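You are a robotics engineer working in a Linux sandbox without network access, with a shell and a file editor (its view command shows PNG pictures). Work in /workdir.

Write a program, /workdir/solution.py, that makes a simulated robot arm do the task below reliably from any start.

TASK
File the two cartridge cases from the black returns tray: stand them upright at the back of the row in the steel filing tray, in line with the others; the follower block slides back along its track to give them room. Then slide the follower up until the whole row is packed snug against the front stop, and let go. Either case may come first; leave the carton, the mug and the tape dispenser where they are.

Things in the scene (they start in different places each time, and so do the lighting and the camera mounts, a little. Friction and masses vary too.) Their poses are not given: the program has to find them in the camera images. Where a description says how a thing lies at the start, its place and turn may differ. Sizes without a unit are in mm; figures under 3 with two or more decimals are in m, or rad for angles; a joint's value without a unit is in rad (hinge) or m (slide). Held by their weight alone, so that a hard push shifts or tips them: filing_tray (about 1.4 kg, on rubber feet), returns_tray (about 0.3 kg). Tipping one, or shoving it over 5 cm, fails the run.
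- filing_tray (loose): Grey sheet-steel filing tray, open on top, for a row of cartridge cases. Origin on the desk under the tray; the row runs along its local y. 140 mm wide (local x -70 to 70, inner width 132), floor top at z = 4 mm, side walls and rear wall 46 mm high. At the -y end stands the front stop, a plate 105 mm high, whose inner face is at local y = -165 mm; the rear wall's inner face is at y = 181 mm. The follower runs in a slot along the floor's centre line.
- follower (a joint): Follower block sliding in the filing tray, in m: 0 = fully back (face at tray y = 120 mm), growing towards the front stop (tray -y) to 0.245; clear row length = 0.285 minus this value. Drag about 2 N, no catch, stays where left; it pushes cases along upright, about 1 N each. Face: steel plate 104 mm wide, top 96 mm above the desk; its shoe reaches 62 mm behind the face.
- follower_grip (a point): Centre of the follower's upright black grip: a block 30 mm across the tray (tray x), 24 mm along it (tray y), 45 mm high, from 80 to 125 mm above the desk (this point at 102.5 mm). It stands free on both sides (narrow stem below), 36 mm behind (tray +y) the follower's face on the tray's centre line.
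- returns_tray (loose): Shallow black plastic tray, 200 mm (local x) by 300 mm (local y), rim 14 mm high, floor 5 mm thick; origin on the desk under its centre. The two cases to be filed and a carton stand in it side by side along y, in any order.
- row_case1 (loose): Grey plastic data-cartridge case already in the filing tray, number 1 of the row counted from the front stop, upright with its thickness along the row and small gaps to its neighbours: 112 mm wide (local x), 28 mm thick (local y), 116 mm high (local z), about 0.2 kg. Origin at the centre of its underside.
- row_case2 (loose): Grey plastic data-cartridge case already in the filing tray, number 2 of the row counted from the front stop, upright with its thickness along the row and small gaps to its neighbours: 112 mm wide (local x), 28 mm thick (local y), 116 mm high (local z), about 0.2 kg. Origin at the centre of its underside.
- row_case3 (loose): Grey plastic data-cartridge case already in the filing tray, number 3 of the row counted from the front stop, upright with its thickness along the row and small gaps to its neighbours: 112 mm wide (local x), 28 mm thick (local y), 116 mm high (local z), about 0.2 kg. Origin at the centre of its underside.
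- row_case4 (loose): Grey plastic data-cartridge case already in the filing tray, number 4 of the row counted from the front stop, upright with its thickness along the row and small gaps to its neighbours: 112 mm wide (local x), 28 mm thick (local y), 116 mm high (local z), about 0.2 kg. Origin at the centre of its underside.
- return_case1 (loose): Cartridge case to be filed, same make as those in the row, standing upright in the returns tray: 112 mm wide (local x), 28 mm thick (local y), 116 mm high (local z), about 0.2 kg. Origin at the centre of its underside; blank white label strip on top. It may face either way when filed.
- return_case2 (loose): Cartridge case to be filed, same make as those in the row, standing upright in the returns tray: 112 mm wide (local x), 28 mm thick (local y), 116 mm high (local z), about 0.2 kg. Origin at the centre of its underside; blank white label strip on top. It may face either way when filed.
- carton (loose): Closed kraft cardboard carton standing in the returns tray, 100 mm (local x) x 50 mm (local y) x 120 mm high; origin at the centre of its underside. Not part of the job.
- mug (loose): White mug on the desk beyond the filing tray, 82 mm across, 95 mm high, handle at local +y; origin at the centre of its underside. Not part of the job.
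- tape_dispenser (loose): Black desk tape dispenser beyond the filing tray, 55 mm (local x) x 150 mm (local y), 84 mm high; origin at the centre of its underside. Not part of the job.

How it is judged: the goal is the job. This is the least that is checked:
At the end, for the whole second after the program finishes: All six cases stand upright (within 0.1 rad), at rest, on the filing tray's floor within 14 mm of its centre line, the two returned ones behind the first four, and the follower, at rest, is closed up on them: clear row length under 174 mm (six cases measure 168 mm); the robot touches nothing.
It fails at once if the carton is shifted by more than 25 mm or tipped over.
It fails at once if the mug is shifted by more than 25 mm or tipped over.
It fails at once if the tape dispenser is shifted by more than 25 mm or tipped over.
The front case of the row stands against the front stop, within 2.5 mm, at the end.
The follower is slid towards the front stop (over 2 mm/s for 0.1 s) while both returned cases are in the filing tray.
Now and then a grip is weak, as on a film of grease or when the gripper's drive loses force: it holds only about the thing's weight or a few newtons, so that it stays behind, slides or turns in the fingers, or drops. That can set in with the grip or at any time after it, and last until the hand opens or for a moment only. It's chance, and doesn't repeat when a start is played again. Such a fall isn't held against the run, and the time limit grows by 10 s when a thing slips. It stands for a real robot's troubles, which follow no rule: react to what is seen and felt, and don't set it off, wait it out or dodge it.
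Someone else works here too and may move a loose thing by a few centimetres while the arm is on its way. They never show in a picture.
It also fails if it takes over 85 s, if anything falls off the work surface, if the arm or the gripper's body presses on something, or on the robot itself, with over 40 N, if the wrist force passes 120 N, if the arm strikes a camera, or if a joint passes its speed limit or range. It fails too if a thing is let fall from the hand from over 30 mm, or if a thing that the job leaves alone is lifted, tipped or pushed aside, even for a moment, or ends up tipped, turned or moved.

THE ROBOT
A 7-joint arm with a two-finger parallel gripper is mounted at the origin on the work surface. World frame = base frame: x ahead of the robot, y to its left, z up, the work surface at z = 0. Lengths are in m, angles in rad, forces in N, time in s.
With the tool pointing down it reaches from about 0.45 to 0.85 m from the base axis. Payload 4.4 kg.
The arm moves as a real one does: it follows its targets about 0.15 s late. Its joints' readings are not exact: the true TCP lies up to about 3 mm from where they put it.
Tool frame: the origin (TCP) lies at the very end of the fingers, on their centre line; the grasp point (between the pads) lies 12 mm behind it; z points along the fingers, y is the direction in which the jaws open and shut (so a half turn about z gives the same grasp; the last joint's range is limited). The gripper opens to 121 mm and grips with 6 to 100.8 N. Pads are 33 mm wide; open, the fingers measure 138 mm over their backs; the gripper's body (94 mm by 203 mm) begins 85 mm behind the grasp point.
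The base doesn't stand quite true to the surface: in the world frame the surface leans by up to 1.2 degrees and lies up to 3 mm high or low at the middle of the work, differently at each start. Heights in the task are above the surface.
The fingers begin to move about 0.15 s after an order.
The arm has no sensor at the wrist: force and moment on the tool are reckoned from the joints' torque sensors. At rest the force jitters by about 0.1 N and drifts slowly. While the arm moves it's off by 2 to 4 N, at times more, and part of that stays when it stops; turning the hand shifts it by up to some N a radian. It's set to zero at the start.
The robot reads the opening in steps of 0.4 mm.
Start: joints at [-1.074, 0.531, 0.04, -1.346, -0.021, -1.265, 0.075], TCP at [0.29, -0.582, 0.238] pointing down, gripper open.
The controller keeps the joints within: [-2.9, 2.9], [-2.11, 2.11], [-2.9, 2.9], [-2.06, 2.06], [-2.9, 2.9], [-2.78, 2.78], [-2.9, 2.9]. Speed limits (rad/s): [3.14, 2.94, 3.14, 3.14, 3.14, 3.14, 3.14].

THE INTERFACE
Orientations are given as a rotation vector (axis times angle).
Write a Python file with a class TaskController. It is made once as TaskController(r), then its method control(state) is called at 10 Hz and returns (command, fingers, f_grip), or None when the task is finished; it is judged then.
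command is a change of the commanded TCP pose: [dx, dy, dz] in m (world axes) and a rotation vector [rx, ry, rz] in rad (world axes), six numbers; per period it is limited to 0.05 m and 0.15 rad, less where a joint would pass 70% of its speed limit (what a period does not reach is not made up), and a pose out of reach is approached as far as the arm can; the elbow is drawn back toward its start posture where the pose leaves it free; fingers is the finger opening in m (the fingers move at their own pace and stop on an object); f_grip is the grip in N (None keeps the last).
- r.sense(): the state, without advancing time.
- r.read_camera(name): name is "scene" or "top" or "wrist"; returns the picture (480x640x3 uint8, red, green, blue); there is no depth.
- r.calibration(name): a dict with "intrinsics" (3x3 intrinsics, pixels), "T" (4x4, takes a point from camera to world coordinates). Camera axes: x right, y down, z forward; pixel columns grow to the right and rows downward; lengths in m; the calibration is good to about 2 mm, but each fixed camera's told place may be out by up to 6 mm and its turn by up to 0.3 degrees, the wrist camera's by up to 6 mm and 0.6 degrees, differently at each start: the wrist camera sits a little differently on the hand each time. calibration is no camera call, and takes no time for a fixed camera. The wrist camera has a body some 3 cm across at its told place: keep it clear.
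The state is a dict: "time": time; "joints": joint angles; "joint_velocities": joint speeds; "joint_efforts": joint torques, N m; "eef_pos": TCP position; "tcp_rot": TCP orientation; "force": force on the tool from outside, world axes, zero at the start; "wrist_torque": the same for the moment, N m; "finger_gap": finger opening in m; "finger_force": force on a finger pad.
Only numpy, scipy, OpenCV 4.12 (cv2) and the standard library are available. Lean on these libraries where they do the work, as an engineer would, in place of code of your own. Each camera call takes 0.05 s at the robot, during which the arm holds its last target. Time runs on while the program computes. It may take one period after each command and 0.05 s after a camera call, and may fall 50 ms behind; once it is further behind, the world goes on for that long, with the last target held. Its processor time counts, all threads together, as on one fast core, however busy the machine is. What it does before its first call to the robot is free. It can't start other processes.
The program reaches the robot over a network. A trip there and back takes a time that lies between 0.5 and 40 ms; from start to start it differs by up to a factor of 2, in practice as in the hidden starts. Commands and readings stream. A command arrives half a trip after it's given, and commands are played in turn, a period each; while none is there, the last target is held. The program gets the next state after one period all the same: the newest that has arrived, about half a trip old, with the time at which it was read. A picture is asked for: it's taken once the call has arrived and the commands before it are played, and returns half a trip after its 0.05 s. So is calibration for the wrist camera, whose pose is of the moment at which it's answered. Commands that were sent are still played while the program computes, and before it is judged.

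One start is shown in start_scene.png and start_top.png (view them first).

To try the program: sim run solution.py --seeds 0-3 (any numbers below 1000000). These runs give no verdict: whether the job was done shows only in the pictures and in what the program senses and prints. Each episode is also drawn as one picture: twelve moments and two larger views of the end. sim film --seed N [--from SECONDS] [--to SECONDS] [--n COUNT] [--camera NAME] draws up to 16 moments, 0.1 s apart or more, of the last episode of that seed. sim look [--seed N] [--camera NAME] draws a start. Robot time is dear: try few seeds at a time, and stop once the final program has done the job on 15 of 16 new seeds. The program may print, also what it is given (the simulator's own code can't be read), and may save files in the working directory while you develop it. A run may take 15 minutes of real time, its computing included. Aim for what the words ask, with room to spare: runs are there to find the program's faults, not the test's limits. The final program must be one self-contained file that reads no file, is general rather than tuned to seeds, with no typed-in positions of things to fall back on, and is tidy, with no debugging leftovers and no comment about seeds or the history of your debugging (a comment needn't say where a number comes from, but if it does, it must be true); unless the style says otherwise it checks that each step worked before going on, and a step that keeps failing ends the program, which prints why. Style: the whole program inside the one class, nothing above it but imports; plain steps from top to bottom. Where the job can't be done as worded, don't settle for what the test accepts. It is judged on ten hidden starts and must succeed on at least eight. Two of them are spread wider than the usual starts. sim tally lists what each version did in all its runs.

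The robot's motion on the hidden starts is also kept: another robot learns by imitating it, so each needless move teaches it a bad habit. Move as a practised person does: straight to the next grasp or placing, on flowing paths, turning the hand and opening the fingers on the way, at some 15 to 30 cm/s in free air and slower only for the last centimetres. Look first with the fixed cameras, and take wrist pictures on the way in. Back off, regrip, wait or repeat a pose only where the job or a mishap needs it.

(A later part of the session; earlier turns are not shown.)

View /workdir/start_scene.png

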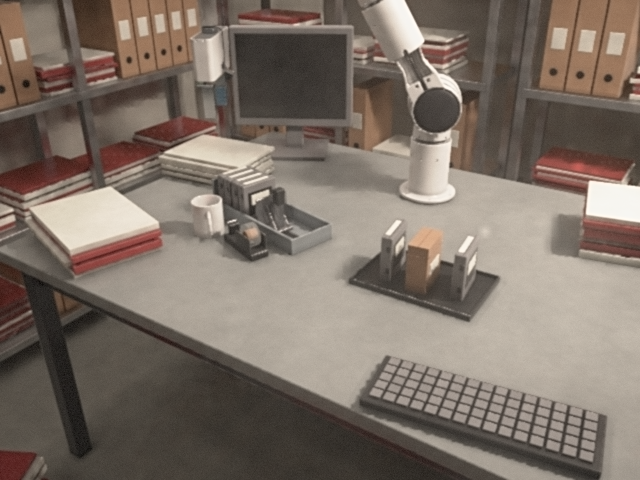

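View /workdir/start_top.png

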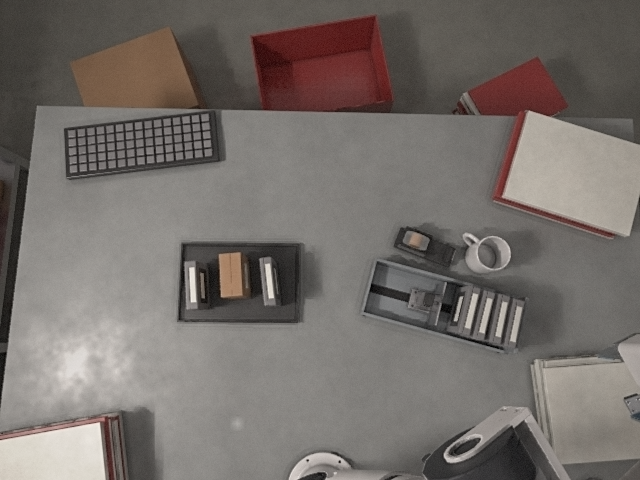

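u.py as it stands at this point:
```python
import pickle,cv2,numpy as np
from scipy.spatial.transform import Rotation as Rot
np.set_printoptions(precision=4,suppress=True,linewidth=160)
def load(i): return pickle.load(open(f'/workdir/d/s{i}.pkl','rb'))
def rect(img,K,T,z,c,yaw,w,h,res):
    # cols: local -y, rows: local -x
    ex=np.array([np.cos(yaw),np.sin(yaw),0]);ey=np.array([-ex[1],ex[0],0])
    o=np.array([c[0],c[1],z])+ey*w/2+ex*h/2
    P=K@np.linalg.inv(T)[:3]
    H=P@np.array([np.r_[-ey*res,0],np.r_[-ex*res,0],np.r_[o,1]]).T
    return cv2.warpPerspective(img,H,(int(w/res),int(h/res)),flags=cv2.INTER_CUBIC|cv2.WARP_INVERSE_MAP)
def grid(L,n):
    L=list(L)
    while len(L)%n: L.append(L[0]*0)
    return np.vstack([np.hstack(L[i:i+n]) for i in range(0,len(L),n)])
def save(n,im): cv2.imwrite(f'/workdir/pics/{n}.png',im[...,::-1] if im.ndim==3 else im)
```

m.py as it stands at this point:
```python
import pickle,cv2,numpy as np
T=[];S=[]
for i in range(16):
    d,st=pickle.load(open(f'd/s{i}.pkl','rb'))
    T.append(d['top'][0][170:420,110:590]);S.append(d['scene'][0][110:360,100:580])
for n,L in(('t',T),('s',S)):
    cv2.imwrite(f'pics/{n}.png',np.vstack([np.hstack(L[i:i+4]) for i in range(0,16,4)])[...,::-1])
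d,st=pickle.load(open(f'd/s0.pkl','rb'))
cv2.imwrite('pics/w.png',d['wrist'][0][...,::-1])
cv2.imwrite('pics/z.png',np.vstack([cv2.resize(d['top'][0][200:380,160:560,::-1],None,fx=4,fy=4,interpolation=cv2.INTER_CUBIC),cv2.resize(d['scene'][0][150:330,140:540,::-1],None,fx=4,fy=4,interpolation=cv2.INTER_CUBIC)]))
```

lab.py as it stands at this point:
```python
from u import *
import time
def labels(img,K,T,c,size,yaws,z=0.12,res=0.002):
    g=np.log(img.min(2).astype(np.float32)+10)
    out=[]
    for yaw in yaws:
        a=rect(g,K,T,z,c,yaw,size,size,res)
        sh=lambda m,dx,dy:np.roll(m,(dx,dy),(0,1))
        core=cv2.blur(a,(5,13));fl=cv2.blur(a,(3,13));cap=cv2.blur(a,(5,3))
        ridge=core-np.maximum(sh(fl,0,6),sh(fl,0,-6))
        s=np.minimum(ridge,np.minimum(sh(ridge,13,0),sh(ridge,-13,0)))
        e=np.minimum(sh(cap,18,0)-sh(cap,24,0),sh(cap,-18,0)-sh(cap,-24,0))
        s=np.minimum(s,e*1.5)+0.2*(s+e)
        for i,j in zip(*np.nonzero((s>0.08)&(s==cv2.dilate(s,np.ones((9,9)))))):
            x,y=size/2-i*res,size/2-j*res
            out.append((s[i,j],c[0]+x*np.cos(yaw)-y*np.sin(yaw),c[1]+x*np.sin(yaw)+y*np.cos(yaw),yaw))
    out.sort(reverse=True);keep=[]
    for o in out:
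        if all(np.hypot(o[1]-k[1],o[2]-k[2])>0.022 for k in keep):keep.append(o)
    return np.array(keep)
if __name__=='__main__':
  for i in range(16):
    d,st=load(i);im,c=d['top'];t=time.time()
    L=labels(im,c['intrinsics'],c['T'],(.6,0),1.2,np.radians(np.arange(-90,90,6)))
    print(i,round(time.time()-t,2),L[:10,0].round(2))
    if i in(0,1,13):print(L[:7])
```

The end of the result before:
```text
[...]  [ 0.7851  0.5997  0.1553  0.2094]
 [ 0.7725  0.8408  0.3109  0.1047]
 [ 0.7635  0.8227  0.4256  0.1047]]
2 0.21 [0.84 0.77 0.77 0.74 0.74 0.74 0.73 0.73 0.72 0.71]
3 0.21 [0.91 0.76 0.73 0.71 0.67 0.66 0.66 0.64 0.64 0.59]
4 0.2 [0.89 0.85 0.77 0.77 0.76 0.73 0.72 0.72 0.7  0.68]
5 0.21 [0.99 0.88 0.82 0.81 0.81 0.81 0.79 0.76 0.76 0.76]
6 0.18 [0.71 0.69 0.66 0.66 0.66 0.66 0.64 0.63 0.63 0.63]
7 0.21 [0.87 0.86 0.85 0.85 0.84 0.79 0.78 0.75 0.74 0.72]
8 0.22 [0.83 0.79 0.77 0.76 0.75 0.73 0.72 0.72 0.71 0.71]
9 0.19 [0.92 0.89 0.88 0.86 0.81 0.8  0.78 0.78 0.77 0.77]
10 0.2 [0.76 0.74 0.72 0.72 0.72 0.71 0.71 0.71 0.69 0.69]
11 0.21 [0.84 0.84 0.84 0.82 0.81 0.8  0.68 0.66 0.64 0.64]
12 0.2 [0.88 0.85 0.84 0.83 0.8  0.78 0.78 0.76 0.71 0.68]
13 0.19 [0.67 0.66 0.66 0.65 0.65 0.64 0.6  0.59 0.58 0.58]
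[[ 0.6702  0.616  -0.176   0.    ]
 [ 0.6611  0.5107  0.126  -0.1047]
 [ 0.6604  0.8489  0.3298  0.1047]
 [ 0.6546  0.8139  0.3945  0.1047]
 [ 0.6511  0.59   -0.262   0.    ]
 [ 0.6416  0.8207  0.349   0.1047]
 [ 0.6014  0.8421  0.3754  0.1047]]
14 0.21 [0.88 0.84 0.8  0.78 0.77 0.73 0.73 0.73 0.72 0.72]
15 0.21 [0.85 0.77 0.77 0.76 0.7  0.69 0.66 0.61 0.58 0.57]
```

```bash
cd /workdir; sed -i 's/core=cv2.blur(a,(5,13))/core=cv2.erode(cv2.blur(a,(5,1)),np.ones((13,1)))/' lab.py; python3 lab.py
```

```text
0 0.18 [0.79 0.76 0.76 0.69 0.67 0.66 0.54 0.33 0.25 0.22]
[[ 0.7905  0.524   0.239  -0.2094]
 [ 0.762   0.4828 -0.1571 -0.2094]
 [ 0.7553  0.5138  0.3106  0.3142]
 [ 0.691   0.4667 -0.2232 -0.2094]
 [ 0.6672  0.4655 -0.2577 -0.2094]
 [ 0.6564  0.4769 -0.1913 -0.3142]
 [ 0.5415  0.1267  0.5046  0.2094]]
1 0.17 [0.91 0.77 0.7  0.68 0.67 0.65 0.64 0.6  0.29 0.24]
[[ 0.9057  0.1185  0.5049  0.2094]
 [ 0.7742  0.5997  0.1553  0.2094]
 [ 0.6998  0.5816  0.221   0.2094]
 [ 0.6833  0.5907  0.1882  0.2094]
 [ 0.6726  0.6095 -0.2615 -0.733 ]
 [ 0.6533  0.6009  0.1208  0.2094]
 [ 0.6424  0.5835 -0.3391 -0.6283]]
2 0.16 [0.72 0.71 0.68 0.68 0.65 0.65 0.58 0.26 0.19 0.19]
3 0.17 [0.83 0.75 0.71 0.65 0.64 0.64 0.62 0.24 0.22 0.22]
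4 0.16 [0.87 0.83 0.74 0.74 0.72 0.69 0.49 0.3  0.27 0.25]
5 0.16 [0.83 0.75 0.74 0.73 0.71 0.69 0.66 0.4  0.31 0.28]
6 0.16 [0.62 0.6  0.53 0.52 0.49 0.48 0.33 0.3  0.29 0.27]
7 0.16 [0.84 0.83 0.8  0.79 0.79 0.77 0.67 0.31 0.3  0.28]
8 0.16 [0.64 0.64 0.62 0.6  0.58 0.54 0.26 0.25 0.23 0.2 ]
9 0.16 [0.74 0.71 0.67 0.66 0.66 0.65 0.61 0.6  0.32 0.32]
10 0.15 [0.63 0.56 0.55 0.54 0.54 0.47 0.23 0.23 0.22 0.22]
11 0.16 [0.82 0.82 0.82 0.8  0.79 0.78 0.41 0.32 0.32 0.3 ]
12 0.16 [0.82 0.81 0.81 0.76 0.76 0.74 0.6  0.22 0.21 0.2 ]
13 0.16 [0.65 0.64 0.61 0.56 0.52 0.5  0.25 0.18 0.17 0.17]
[[ 0.6549  0.616  -0.176   0.    ]
 [ 0.6386  0.5107  0.126  -0.1047]
 [ 0.6077  0.592  -0.264   0.    ]
 [ 0.5632  0.52    0.1954 -0.1047]
 [ 0.5232  0.5091  0.092  -0.1047]
 [ 0.5013  0.5103  0.1603 -0.1047]
 [ 0.2479  0.139  -0.3816 -1.0472]]
14 0.15 [0.81 0.78 0.77 0.74 0.71 0.7  0.46 0.3  0.26 0.25]
15 0.16 [0.75 0.74 0.74 0.68 0.68 0.65 0.63 0.27 0.21 0.19]
```

```bash
cd /workdir; (sed -n '1,2p;5,11p' u.py; sed -n '3,20p' lab.py; cat <<'E'
class TaskController:
    def __init__(s,r):
        s.r=r;s.g=s.run();s.log=[];s.pics=[]
    def control(s,st):
        s.st=st
        return next(s.g,None)
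    def pic(s,tag):
        a=s.r.sense();im=s.r.read_camera('wrist');b=s.r.sense();c=s.r.calibration('wrist');e=s.r.sense()
        s.pics.append((tag,im,a,b,c,e));print(tag,a['time'],b['time'],e['time'],a['eef_pos'],b['eef_pos'])
    def go(s,p,yaw,n,gap,pics=()):
        R=Rot.from_euler('z',yaw)*Rot.from_euler('x',np.pi);d=np.r_[p-s.p,(R*s.R.inv()).as_rotvec()]
        u=np.linspace(0,1,n+1);u=np.diff(u*u*(3-2*u))
        for i,k in enumerate(list(u)+[0]*4):
            s.p=s.p+d[:3]*k;s.log.append((s.p,s.st))
            yield d*k,gap,30
            if i in pics:s.pic('mv')
        s.R=R;s.pic('still')
    def run(s):
        r=s.r;im=r.read_camera('top');c=r.calibration('top');s.pic('start')
        L=labels(im,c['intrinsics'],c['T'],(.6,0),1.2,np.radians(np.arange(-90,90,6)))
        L=L[(L[:,1]>.3)&(L[:,1]<.78)][:6]
        D=np.linalg.norm(L[:,None,1:3]-L[None,:,1:3],axis=2);m=(D<.13).sum(1)>=4
        row,ret=L[m],L[~m];yaw=row[:,3].mean();ey=np.array([-np.sin(yaw),np.cos(yaw)])
        s.p=np.array(s.st['eef_pos']);s.R=Rot.from_rotvec(s.st['tcp_rot'])
        q=row[:,1:3].mean(0)+ey*.13
        yield from s.go(np.r_[q,.24],yaw,32,.06,(24,28))
        yield from s.go(np.r_[q,.16],yaw,8,.06,(4,))
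        yield from s.go(np.r_[ret[0,1:3],.19],ret[0,3],20,.06,(16,))
        pickle.dump((s.pics,s.log,row,ret),open('/workdir/d/f%d.pkl'%int(c['T'][0,3]*1e6),'wb'));print('file',int(c['T'][0,3]*1e6))
E
) > probe2.py; sim run probe2.py --seeds 0,6,13; ls d/f*; python3 -c "
from u import *
import os
L=[]
for i in (0,6,13):
    os.rename('d/f%d.pkl'%int(load(i)[0]['top'][1]['T'][0,3]*1e6),f'd/f{i}.pkl')
    p=pickle.load(open(f'd/f{i}.pkl','rb'))[0];L+=[p[k][1] for k in (1,5,7)]
save('w',grid(L,3))"
```

View /workdir/pics/w.png

```text
seed 0: ran (9.93 s, 0.27 s of it while the program computed)
  peaks (forces smoothed over 0.04 s; joint_speed as a share of its limit): {'wrist_N': 2.07, 'joint_speed': 0.14}
  printed:
    start 0.075 0.1667 0.2 [ 0.29012526 -0.58128935  0.23820266] [ 0.29010209 -0.58127973  0.23822002]
    mv 2.9667 3.0583 3.1 [ 0.46401997 -0.17369478  0.24042543] [ 0.4706487  -0.1570648   0.24040444]
    mv 3.5 3.6 3.6417 [ 0.49032706 -0.11231656  0.240154  ] [ 0.49502827 -0.10107929  0.24013714]
    still 4.3417 4.4333 4.475 [ 0.50329703 -0.08151427  0.24027684] [ 0.50331953 -0.08146312  0.24027856]
    mv 4.975 5.0667 5.1083 [ 0.50358036 -0.08131503  0.21133048] [ 0.50340019 -0.08125749  0.19808858]
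    still 5.8083 5.9083 5.9417 [ 0.50269789 -0.08119839  0.16021667] [ 0.50298568 -0.08123048  0.16034058]
    mv 7.6417 7.7333 7.775 [0.52099988 0.19230689 0.1865828 ] [0.52193131 0.20701539 0.18777564]
    still 8.475 8.575 8.6167 [0.52418812 0.23821301 0.19033352] [0.5241995  0.23830962 0.1903888 ]
    file 426196
seed 6: ran (9.77 s, 0.27 s of it while the program computed)
  peaks (forces smoothed over 0.04 s; joint_speed as a share of its limit): {'wrist_N': 1.95, 'joint_speed': 0.15}
  printed:
    start 0.0667 0.1417 0.175 [ 0.2902452  -0.58155847  0.23805665] [ 0.29031811 -0.5815104   0.23803285]
    mv 2.9417 3.025 3.0583 [ 0.40934765 -0.20968638  0.24055463] [ 0.41367026 -0.19612373  0.24062295]
    mv 3.4583 3.5417 3.575 [ 0.42715233 -0.15451713  0.24031885] [ 0.42986572 -0.14607223  0.2404161 ]
    still 4.275 4.3583 4.3917 [ 0.43578895 -0.12727818  0.24036802] [ 0.43589543 -0.1272731   0.24039807]
    mv 4.8917 4.975 5.0083 [ 0.43605402 -0.12719553  0.21038008] [ 0.43593621 -0.12706845  0.19835794]
    still 5.7083 5.7917 5.825 [ 0.43512242 -0.12694092  0.16042241] [ 0.43532073 -0.12700219  0.16048998]
    mv 7.525 7.6083 7.6417 [0.46829699 0.19245212 0.18647557] [0.46985274 0.20801165 0.18767787]
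    still 8.3417 8.425 8.4583 [0.47437232 0.24466561 0.19054818] [0.4743575  0.24476159 0.1905777 ]
    file 462968
seed 13: ran (9.91 s, 0.24 s of it while the program computed)
  peaks (forces smoothed over 0.04 s; joint_speed as a share of its limit): {'wrist_N': 3.36, 'joint_speed': 0.23}
  printed:
    start 0.075 0.1667 0.2 [ 0.29025982 -0.58153496  0.23801692] [ 0.29025017 -0.58154581  0.23801504]
    mv 2.9417 3.0333 3.075 [0.4820401  0.11294676 0.24101638] [0.48971493 0.14129278 0.24102061]
    mv 3.475 3.575 3.6167 [0.51200763 0.21817114 0.24126197] [0.51676217 0.23712979 0.24087409]
    still 4.3167 4.4083 4.45 [0.52610488 0.27215591 0.24065967] [0.52610973 0.27220781 0.24071821]
    mv 4.95 5.0417 5.0833 [0.52629162 0.27260063 0.21149089] [0.52603821 0.27258789 0.19813786]
    still 5.7833 5.8833 5.9167 [0.52552666 0.27238561 0.16044639] [0.52584398 0.27253578 0.16061197]
    mv 7.6167 7.7083 7.75 [ 0.60302735 -0.11035333  0.18643457] [ 0.60702509 -0.13117094  0.18767476]
    still 8.45 8.55 8.5917 [ 0.61601999 -0.17580096  0.19050783] [ 0.61588749 -0.17627914  0.19065247]
    file 457031
seed 0 drawn, picture: /workdir/pics/film_19_0.png
seed 6 drawn, picture: /workdir/pics/film_19_6.png
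seed 13 drawn, picture: /workdir/pics/film_19_13.png
3 run
d/f426196.pkl
d/f457031.pkl
d/f462968.pkl
```

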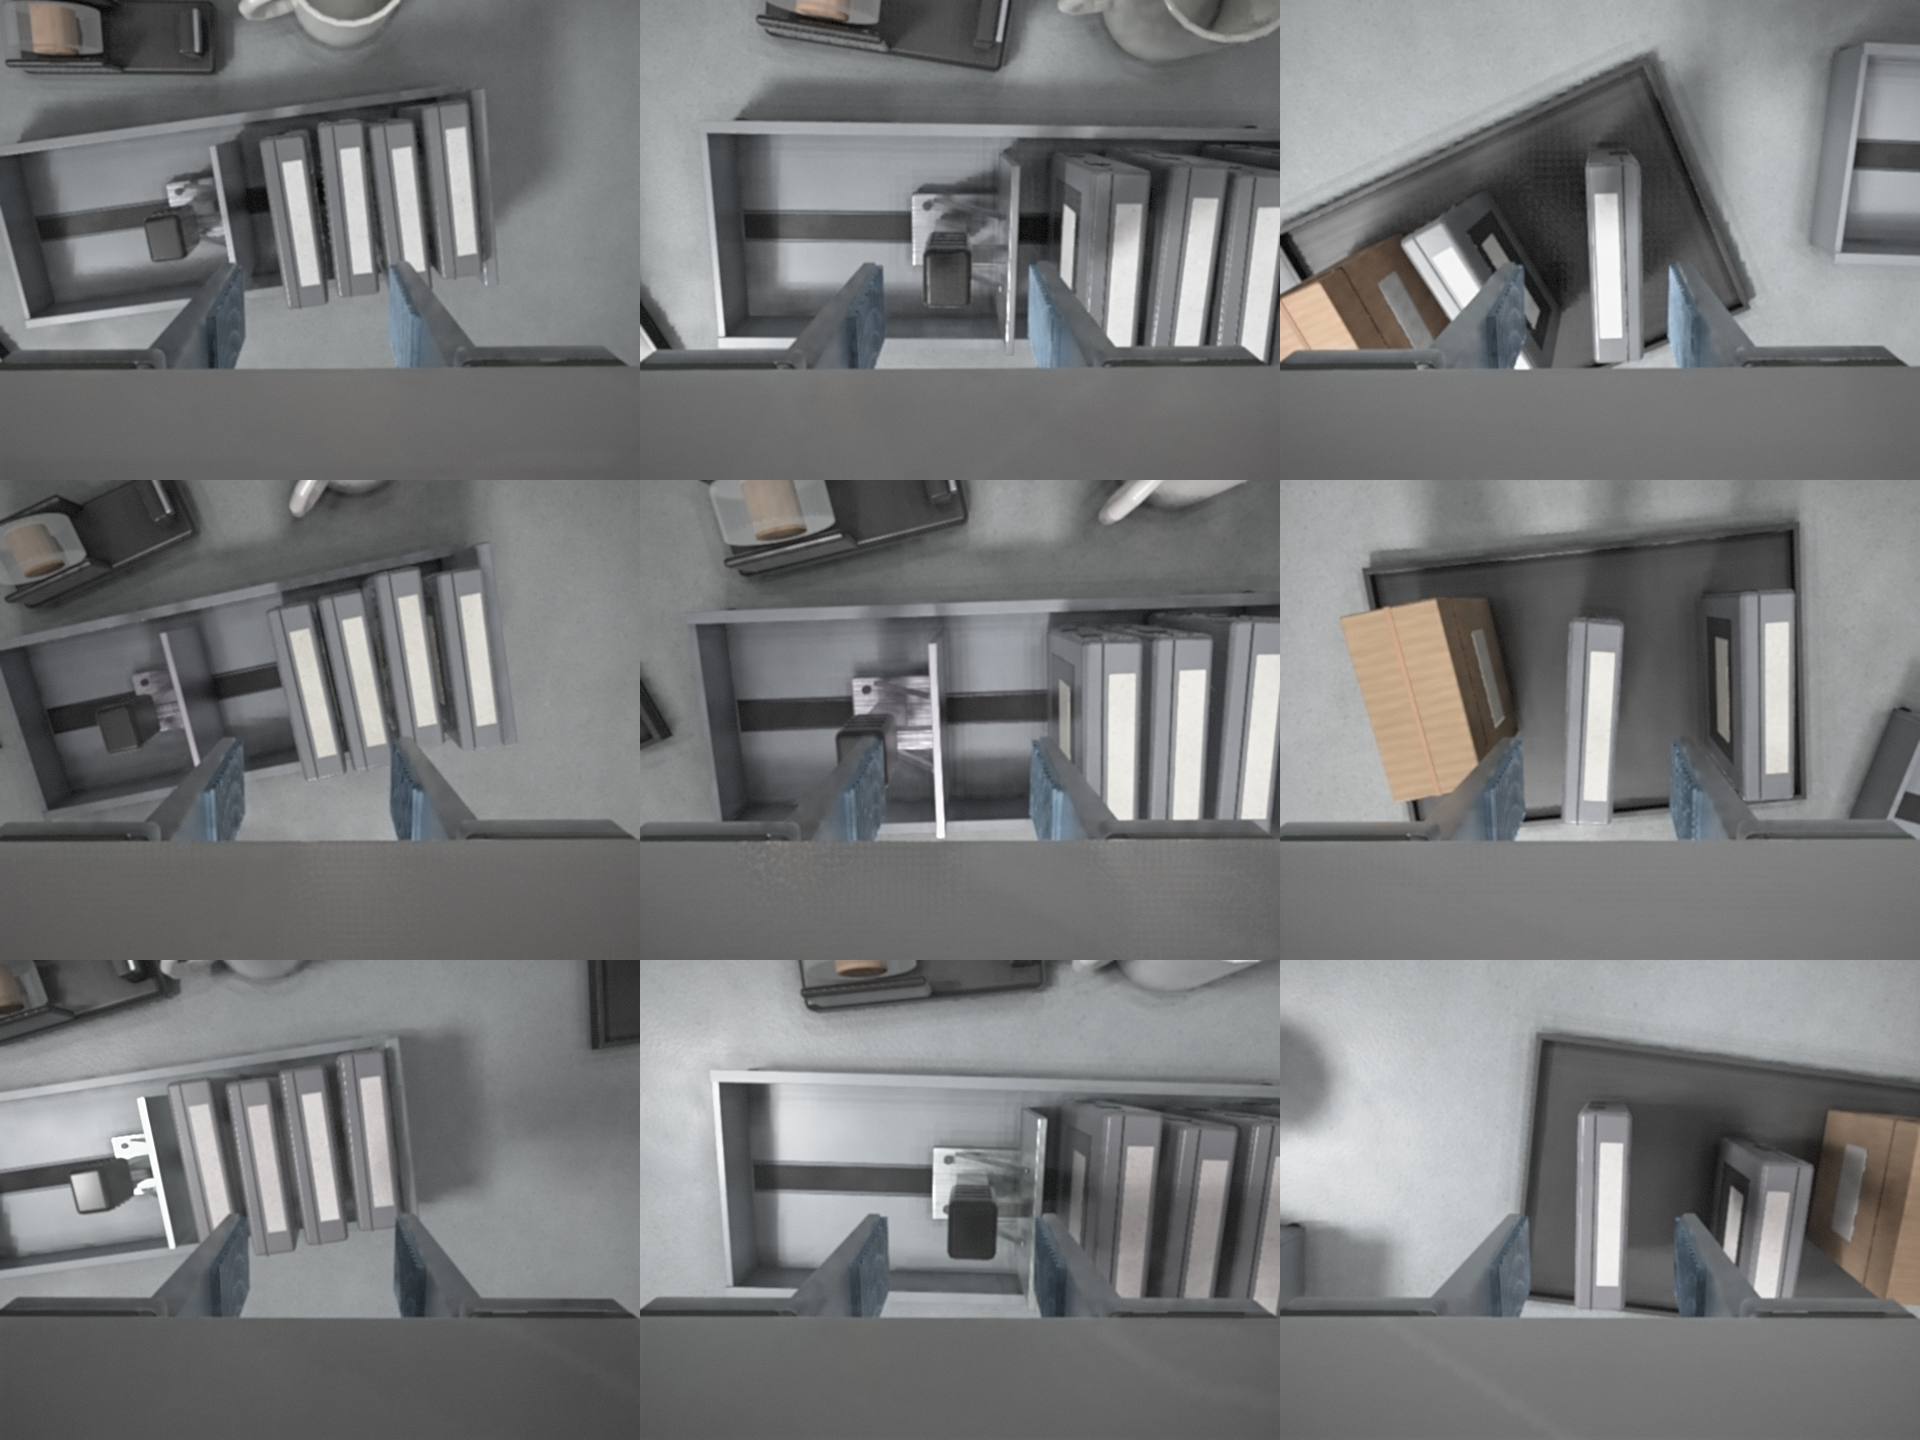

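```bash
cd /workdir; cat > m.py <<'E'
from u import *
def pose(st):
    E=np.eye(4);E[:3,:3]=Rot.from_rotvec(st['tcp_rot']).as_matrix();E[:3,3]=st['eef_pos'];return E
d,st=load(0);K=d['wrist'][1]['intrinsics'];X=np.linalg.inv(pose(st))@d['wrist'][1]['T']
def bp(u,v,ax,val):
    r=X[:3,:3]@np.linalg.inv(K)@[u,v,1];return X[:3,3]+r*(val-X[ax,3])/r[ax]
for o,pts in ((0,[(537,130),(562,487),(927,123),(908,478)]),(750,[(512,836),(543,1195),(918,839),(895,1190)])):
    for x,y in pts: print(bp((60+x/5 if x<750 else 430+(x-750)/5)-.4,240+(y-o)/5-.4,2,0))
print(bp(60+455/5,240+645/5,1,-.0605),bp(60+285/5,240+378/5,1,-.0605))
L=[]
for i in (0,6,13):
    p,log,row,ret=pickle.load(open(f'd/f{i}.pkl','rb'))
    for k,z,w,h in((7,.121,.08,.16),(3,.125,.14,.16),(3,.096,.14,.16)):
        _,im,a,b,c,e=p[k];R=pose(b);yaw=np.arctan2(R[1,0],R[0,0])
        L.append(rect(im,K,c['T'],z,R[:2,3],yaw,w,h,.00025))
    for q in p: print(q[0],(np.linalg.inv(pose(q[5]))@q[4]['T'])[:3,3])
save('z',grid(L,3)[:1280])
L=[]
for i in (0,13):
  p=pickle.load(open(f'd/f{i}.pkl','rb'))[0]
  for z in (.046,.004):
        _,im,a,b,c,e=p[3];R=pose(b);yaw=np.arctan2(R[1,0],R[0,0])
        L.append(rect(im,K,c['T'],z,R[:2,3],yaw,.48,.2,.0005))
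save('f',grid(L,2))
for c,s in log[::2]: print(round(s['time'],2),(s['eef_pos']-c)*1e3,s['force'],s['finger_gap'])
E
python3 m.py
```

View /workdir/pics/z.png

View /workdir/pics/f.png

```text
[ 0.011  -0.0607  0.    ]
[-0.0206 -0.0607  0.    ]
[0.0116 0.0621 0.    ]
[-0.0198  0.0623  0.    ]
[ 0.0147 -0.0625  0.    ]
[-0.0168 -0.062   0.    ]
[0.0145 0.0612 0.    ]
[-0.0163  0.061   0.    ]
[-0.021  -0.0605 -0.0281] [ 0.0105 -0.0605 -0.0537]
start [ 0.0732  0.0058 -0.2102]
mv [ 0.0732  0.0058 -0.2102]
mv [ 0.0731  0.0065 -0.2102]
still [ 0.0732  0.0058 -0.2102]
mv [ 0.0732  0.0057 -0.2112]
still [ 0.0732  0.0057 -0.2103]
mv [ 0.0731  0.0057 -0.2102]
still [ 0.0732  0.0058 -0.2102]
start [ 0.0732  0.0057 -0.2102]
mv [ 0.0732  0.0057 -0.2102]
mv [ 0.0731  0.0057 -0.2102]
still [ 0.0732  0.0057 -0.2102]
mv [ 0.0732  0.0057 -0.2102]
still [ 0.0732  0.0057 -0.2102]
mv [ 0.0732  0.0058 -0.2103]
still [ 0.0731  0.0057 -0.2102]
start [ 0.0731  0.0058 -0.2102]
mv [ 0.0731  0.0057 -0.2103]
mv [ 0.0731  0.007  -0.2103]
still [ 0.0732  0.0058 -0.2102]
mv [ 0.0732  0.0057 -0.2113]
still [ 0.0731  0.0057 -0.2102]
mv [ 0.0731  0.0057 -0.2102]
still [ 0.0731  0.0057 -0.2102]
0.0 [-0.6765 -2.4506 -0.0056] [0. 0. 0.] 0.121128
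0.64 [ -5.7986 -20.7415   0.0026] [-0.0086 -0.8693  0.3103] 0.120736
0.84 [-12.3205 -43.5725  -0.3036] [ 0.1239 -1.23    0.6153] 0.093688
1.04 [-17.4481 -63.3239   0.3725] [ 0.1087 -0.788  -0.0136] 0.063112
1.24 [-22.171  -80.1316   0.5856] [ 1.1172 -0.6515 -0.5498] 0.059976
1.44 [-26.2843 -93.7647   0.8471] [ 0.5388 -0.885   0.0286] 0.059976
1.64 [ -28.2936 -103.1584    0.9431] [ 1.3968 -0.9274  1.6273] 0.059976
1.84 [ -29.6588 -109.2247    1.0254] [ 1.5596 -1.5487  0.7016] 0.059976
2.04 [ -30.2188 -112.0021    1.1025] [ 0.9635 -1.9241  0.9183] 0.059976
2.24 [ -29.9329 -111.3565    1.1933] [ 0.7457 -1.6199 -0.2977] 0.059976
2.44 [ -28.9083 -107.1675    1.1086] [ 0.5829 -1.8368  0.4105] 0.059976
2.64 [-27.0054 -99.4641   1.2857] [ 1.3725 -2.2468  1.9398] 0.059976
2.84 [-24.0739 -87.9852   1.23  ] [ 2.4777 -1.5391  1.0645] 0.059976
3.17 [-15.4539 -50.1999  -0.0871] [ 2.1529 -1.5485  0.5642] 0.059976
3.38 [-13.9929 -55.6054   1.8884] [ 3.8768 -2.9939  1.294 ] 0.059976
3.72 [ -6.1806 -19.7061  -0.0249] [ 3.3112 -2.8626  0.4634] 0.059976
3.92 [-2.0533 -9.456   1.4052] [ 2.479  -2.4431  0.5839] 0.059976
4.12 [-0.1525 -0.9311  0.1528] [ 2.2744 -2.5855  0.6261] 0.059976
4.32 [ 0.0029 -0.5625  4.0972] [ 2.3996 -2.7506  0.8237] 0.059976
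4.65 [-0.0617 -0.0393 24.9415] [ 2.1321 -2.5038  1.6383] 0.059976
4.85 [ 0.5716 -0.0203 39.627 ] [ 2.8437 -0.9304  2.3545] 0.059976
5.18 [-0.9328 -0.5894 22.3773] [ 2.5532 -1.7856  1.6695] 0.059976
5.38 [ 0.3207  0.2134 12.0867] [ 2.0369 -1.2244  2.3459] 0.059976
5.58 [-0.4346 -0.4061  0.6831] [ 2.7021 -1.6776  1.6254] 0.059976
5.78 [-1.2271  2.9204  0.2289] [ 2.9474 -1.456   1.6955] 0.059976
6.12 [-5.5062 26.2937 -1.3369] [ 1.9654 -0.2574  1.3182] 0.059976
6.32 [-10.8822  54.8908  -3.5577] [2.1277 1.3757 1.5654] 0.059976
6.52 [-14.6848  74.9494  -4.5703] [3.2757 0.6335 0.1943] 0.059976
6.72 [-16.8212  88.1286  -5.2507] [ 1.7963 -0.1996 -0.7496] 0.059976
6.92 [-18.1305  93.5818  -6.0248] [ 1.2015 -0.2201  0.443 ] 0.059976
7.12 [-17.5644  91.5694  -5.0336] [ 3.8453 -0.9038  0.1744] 0.059976
7.32 [-15.7555  81.896   -4.4057] [ 2.3387 -0.9721  0.1458] 0.059976
7.52 [-12.6112  64.5513  -3.3978] [ 2.9194 -0.9768  1.0001] 0.059976
7.85 [-5.8635 24.3259 -1.738 ] [ 2.6146 -0.4863  0.1994] 0.059976
8.05 [-2.0653 11.9897  0.3758] [ 2.4704 -0.9808  0.79  ] 0.059976
8.25 [-0.3205  0.7041  0.0518] [ 1.9587 -1.2096  1.0837] 0.059976
```

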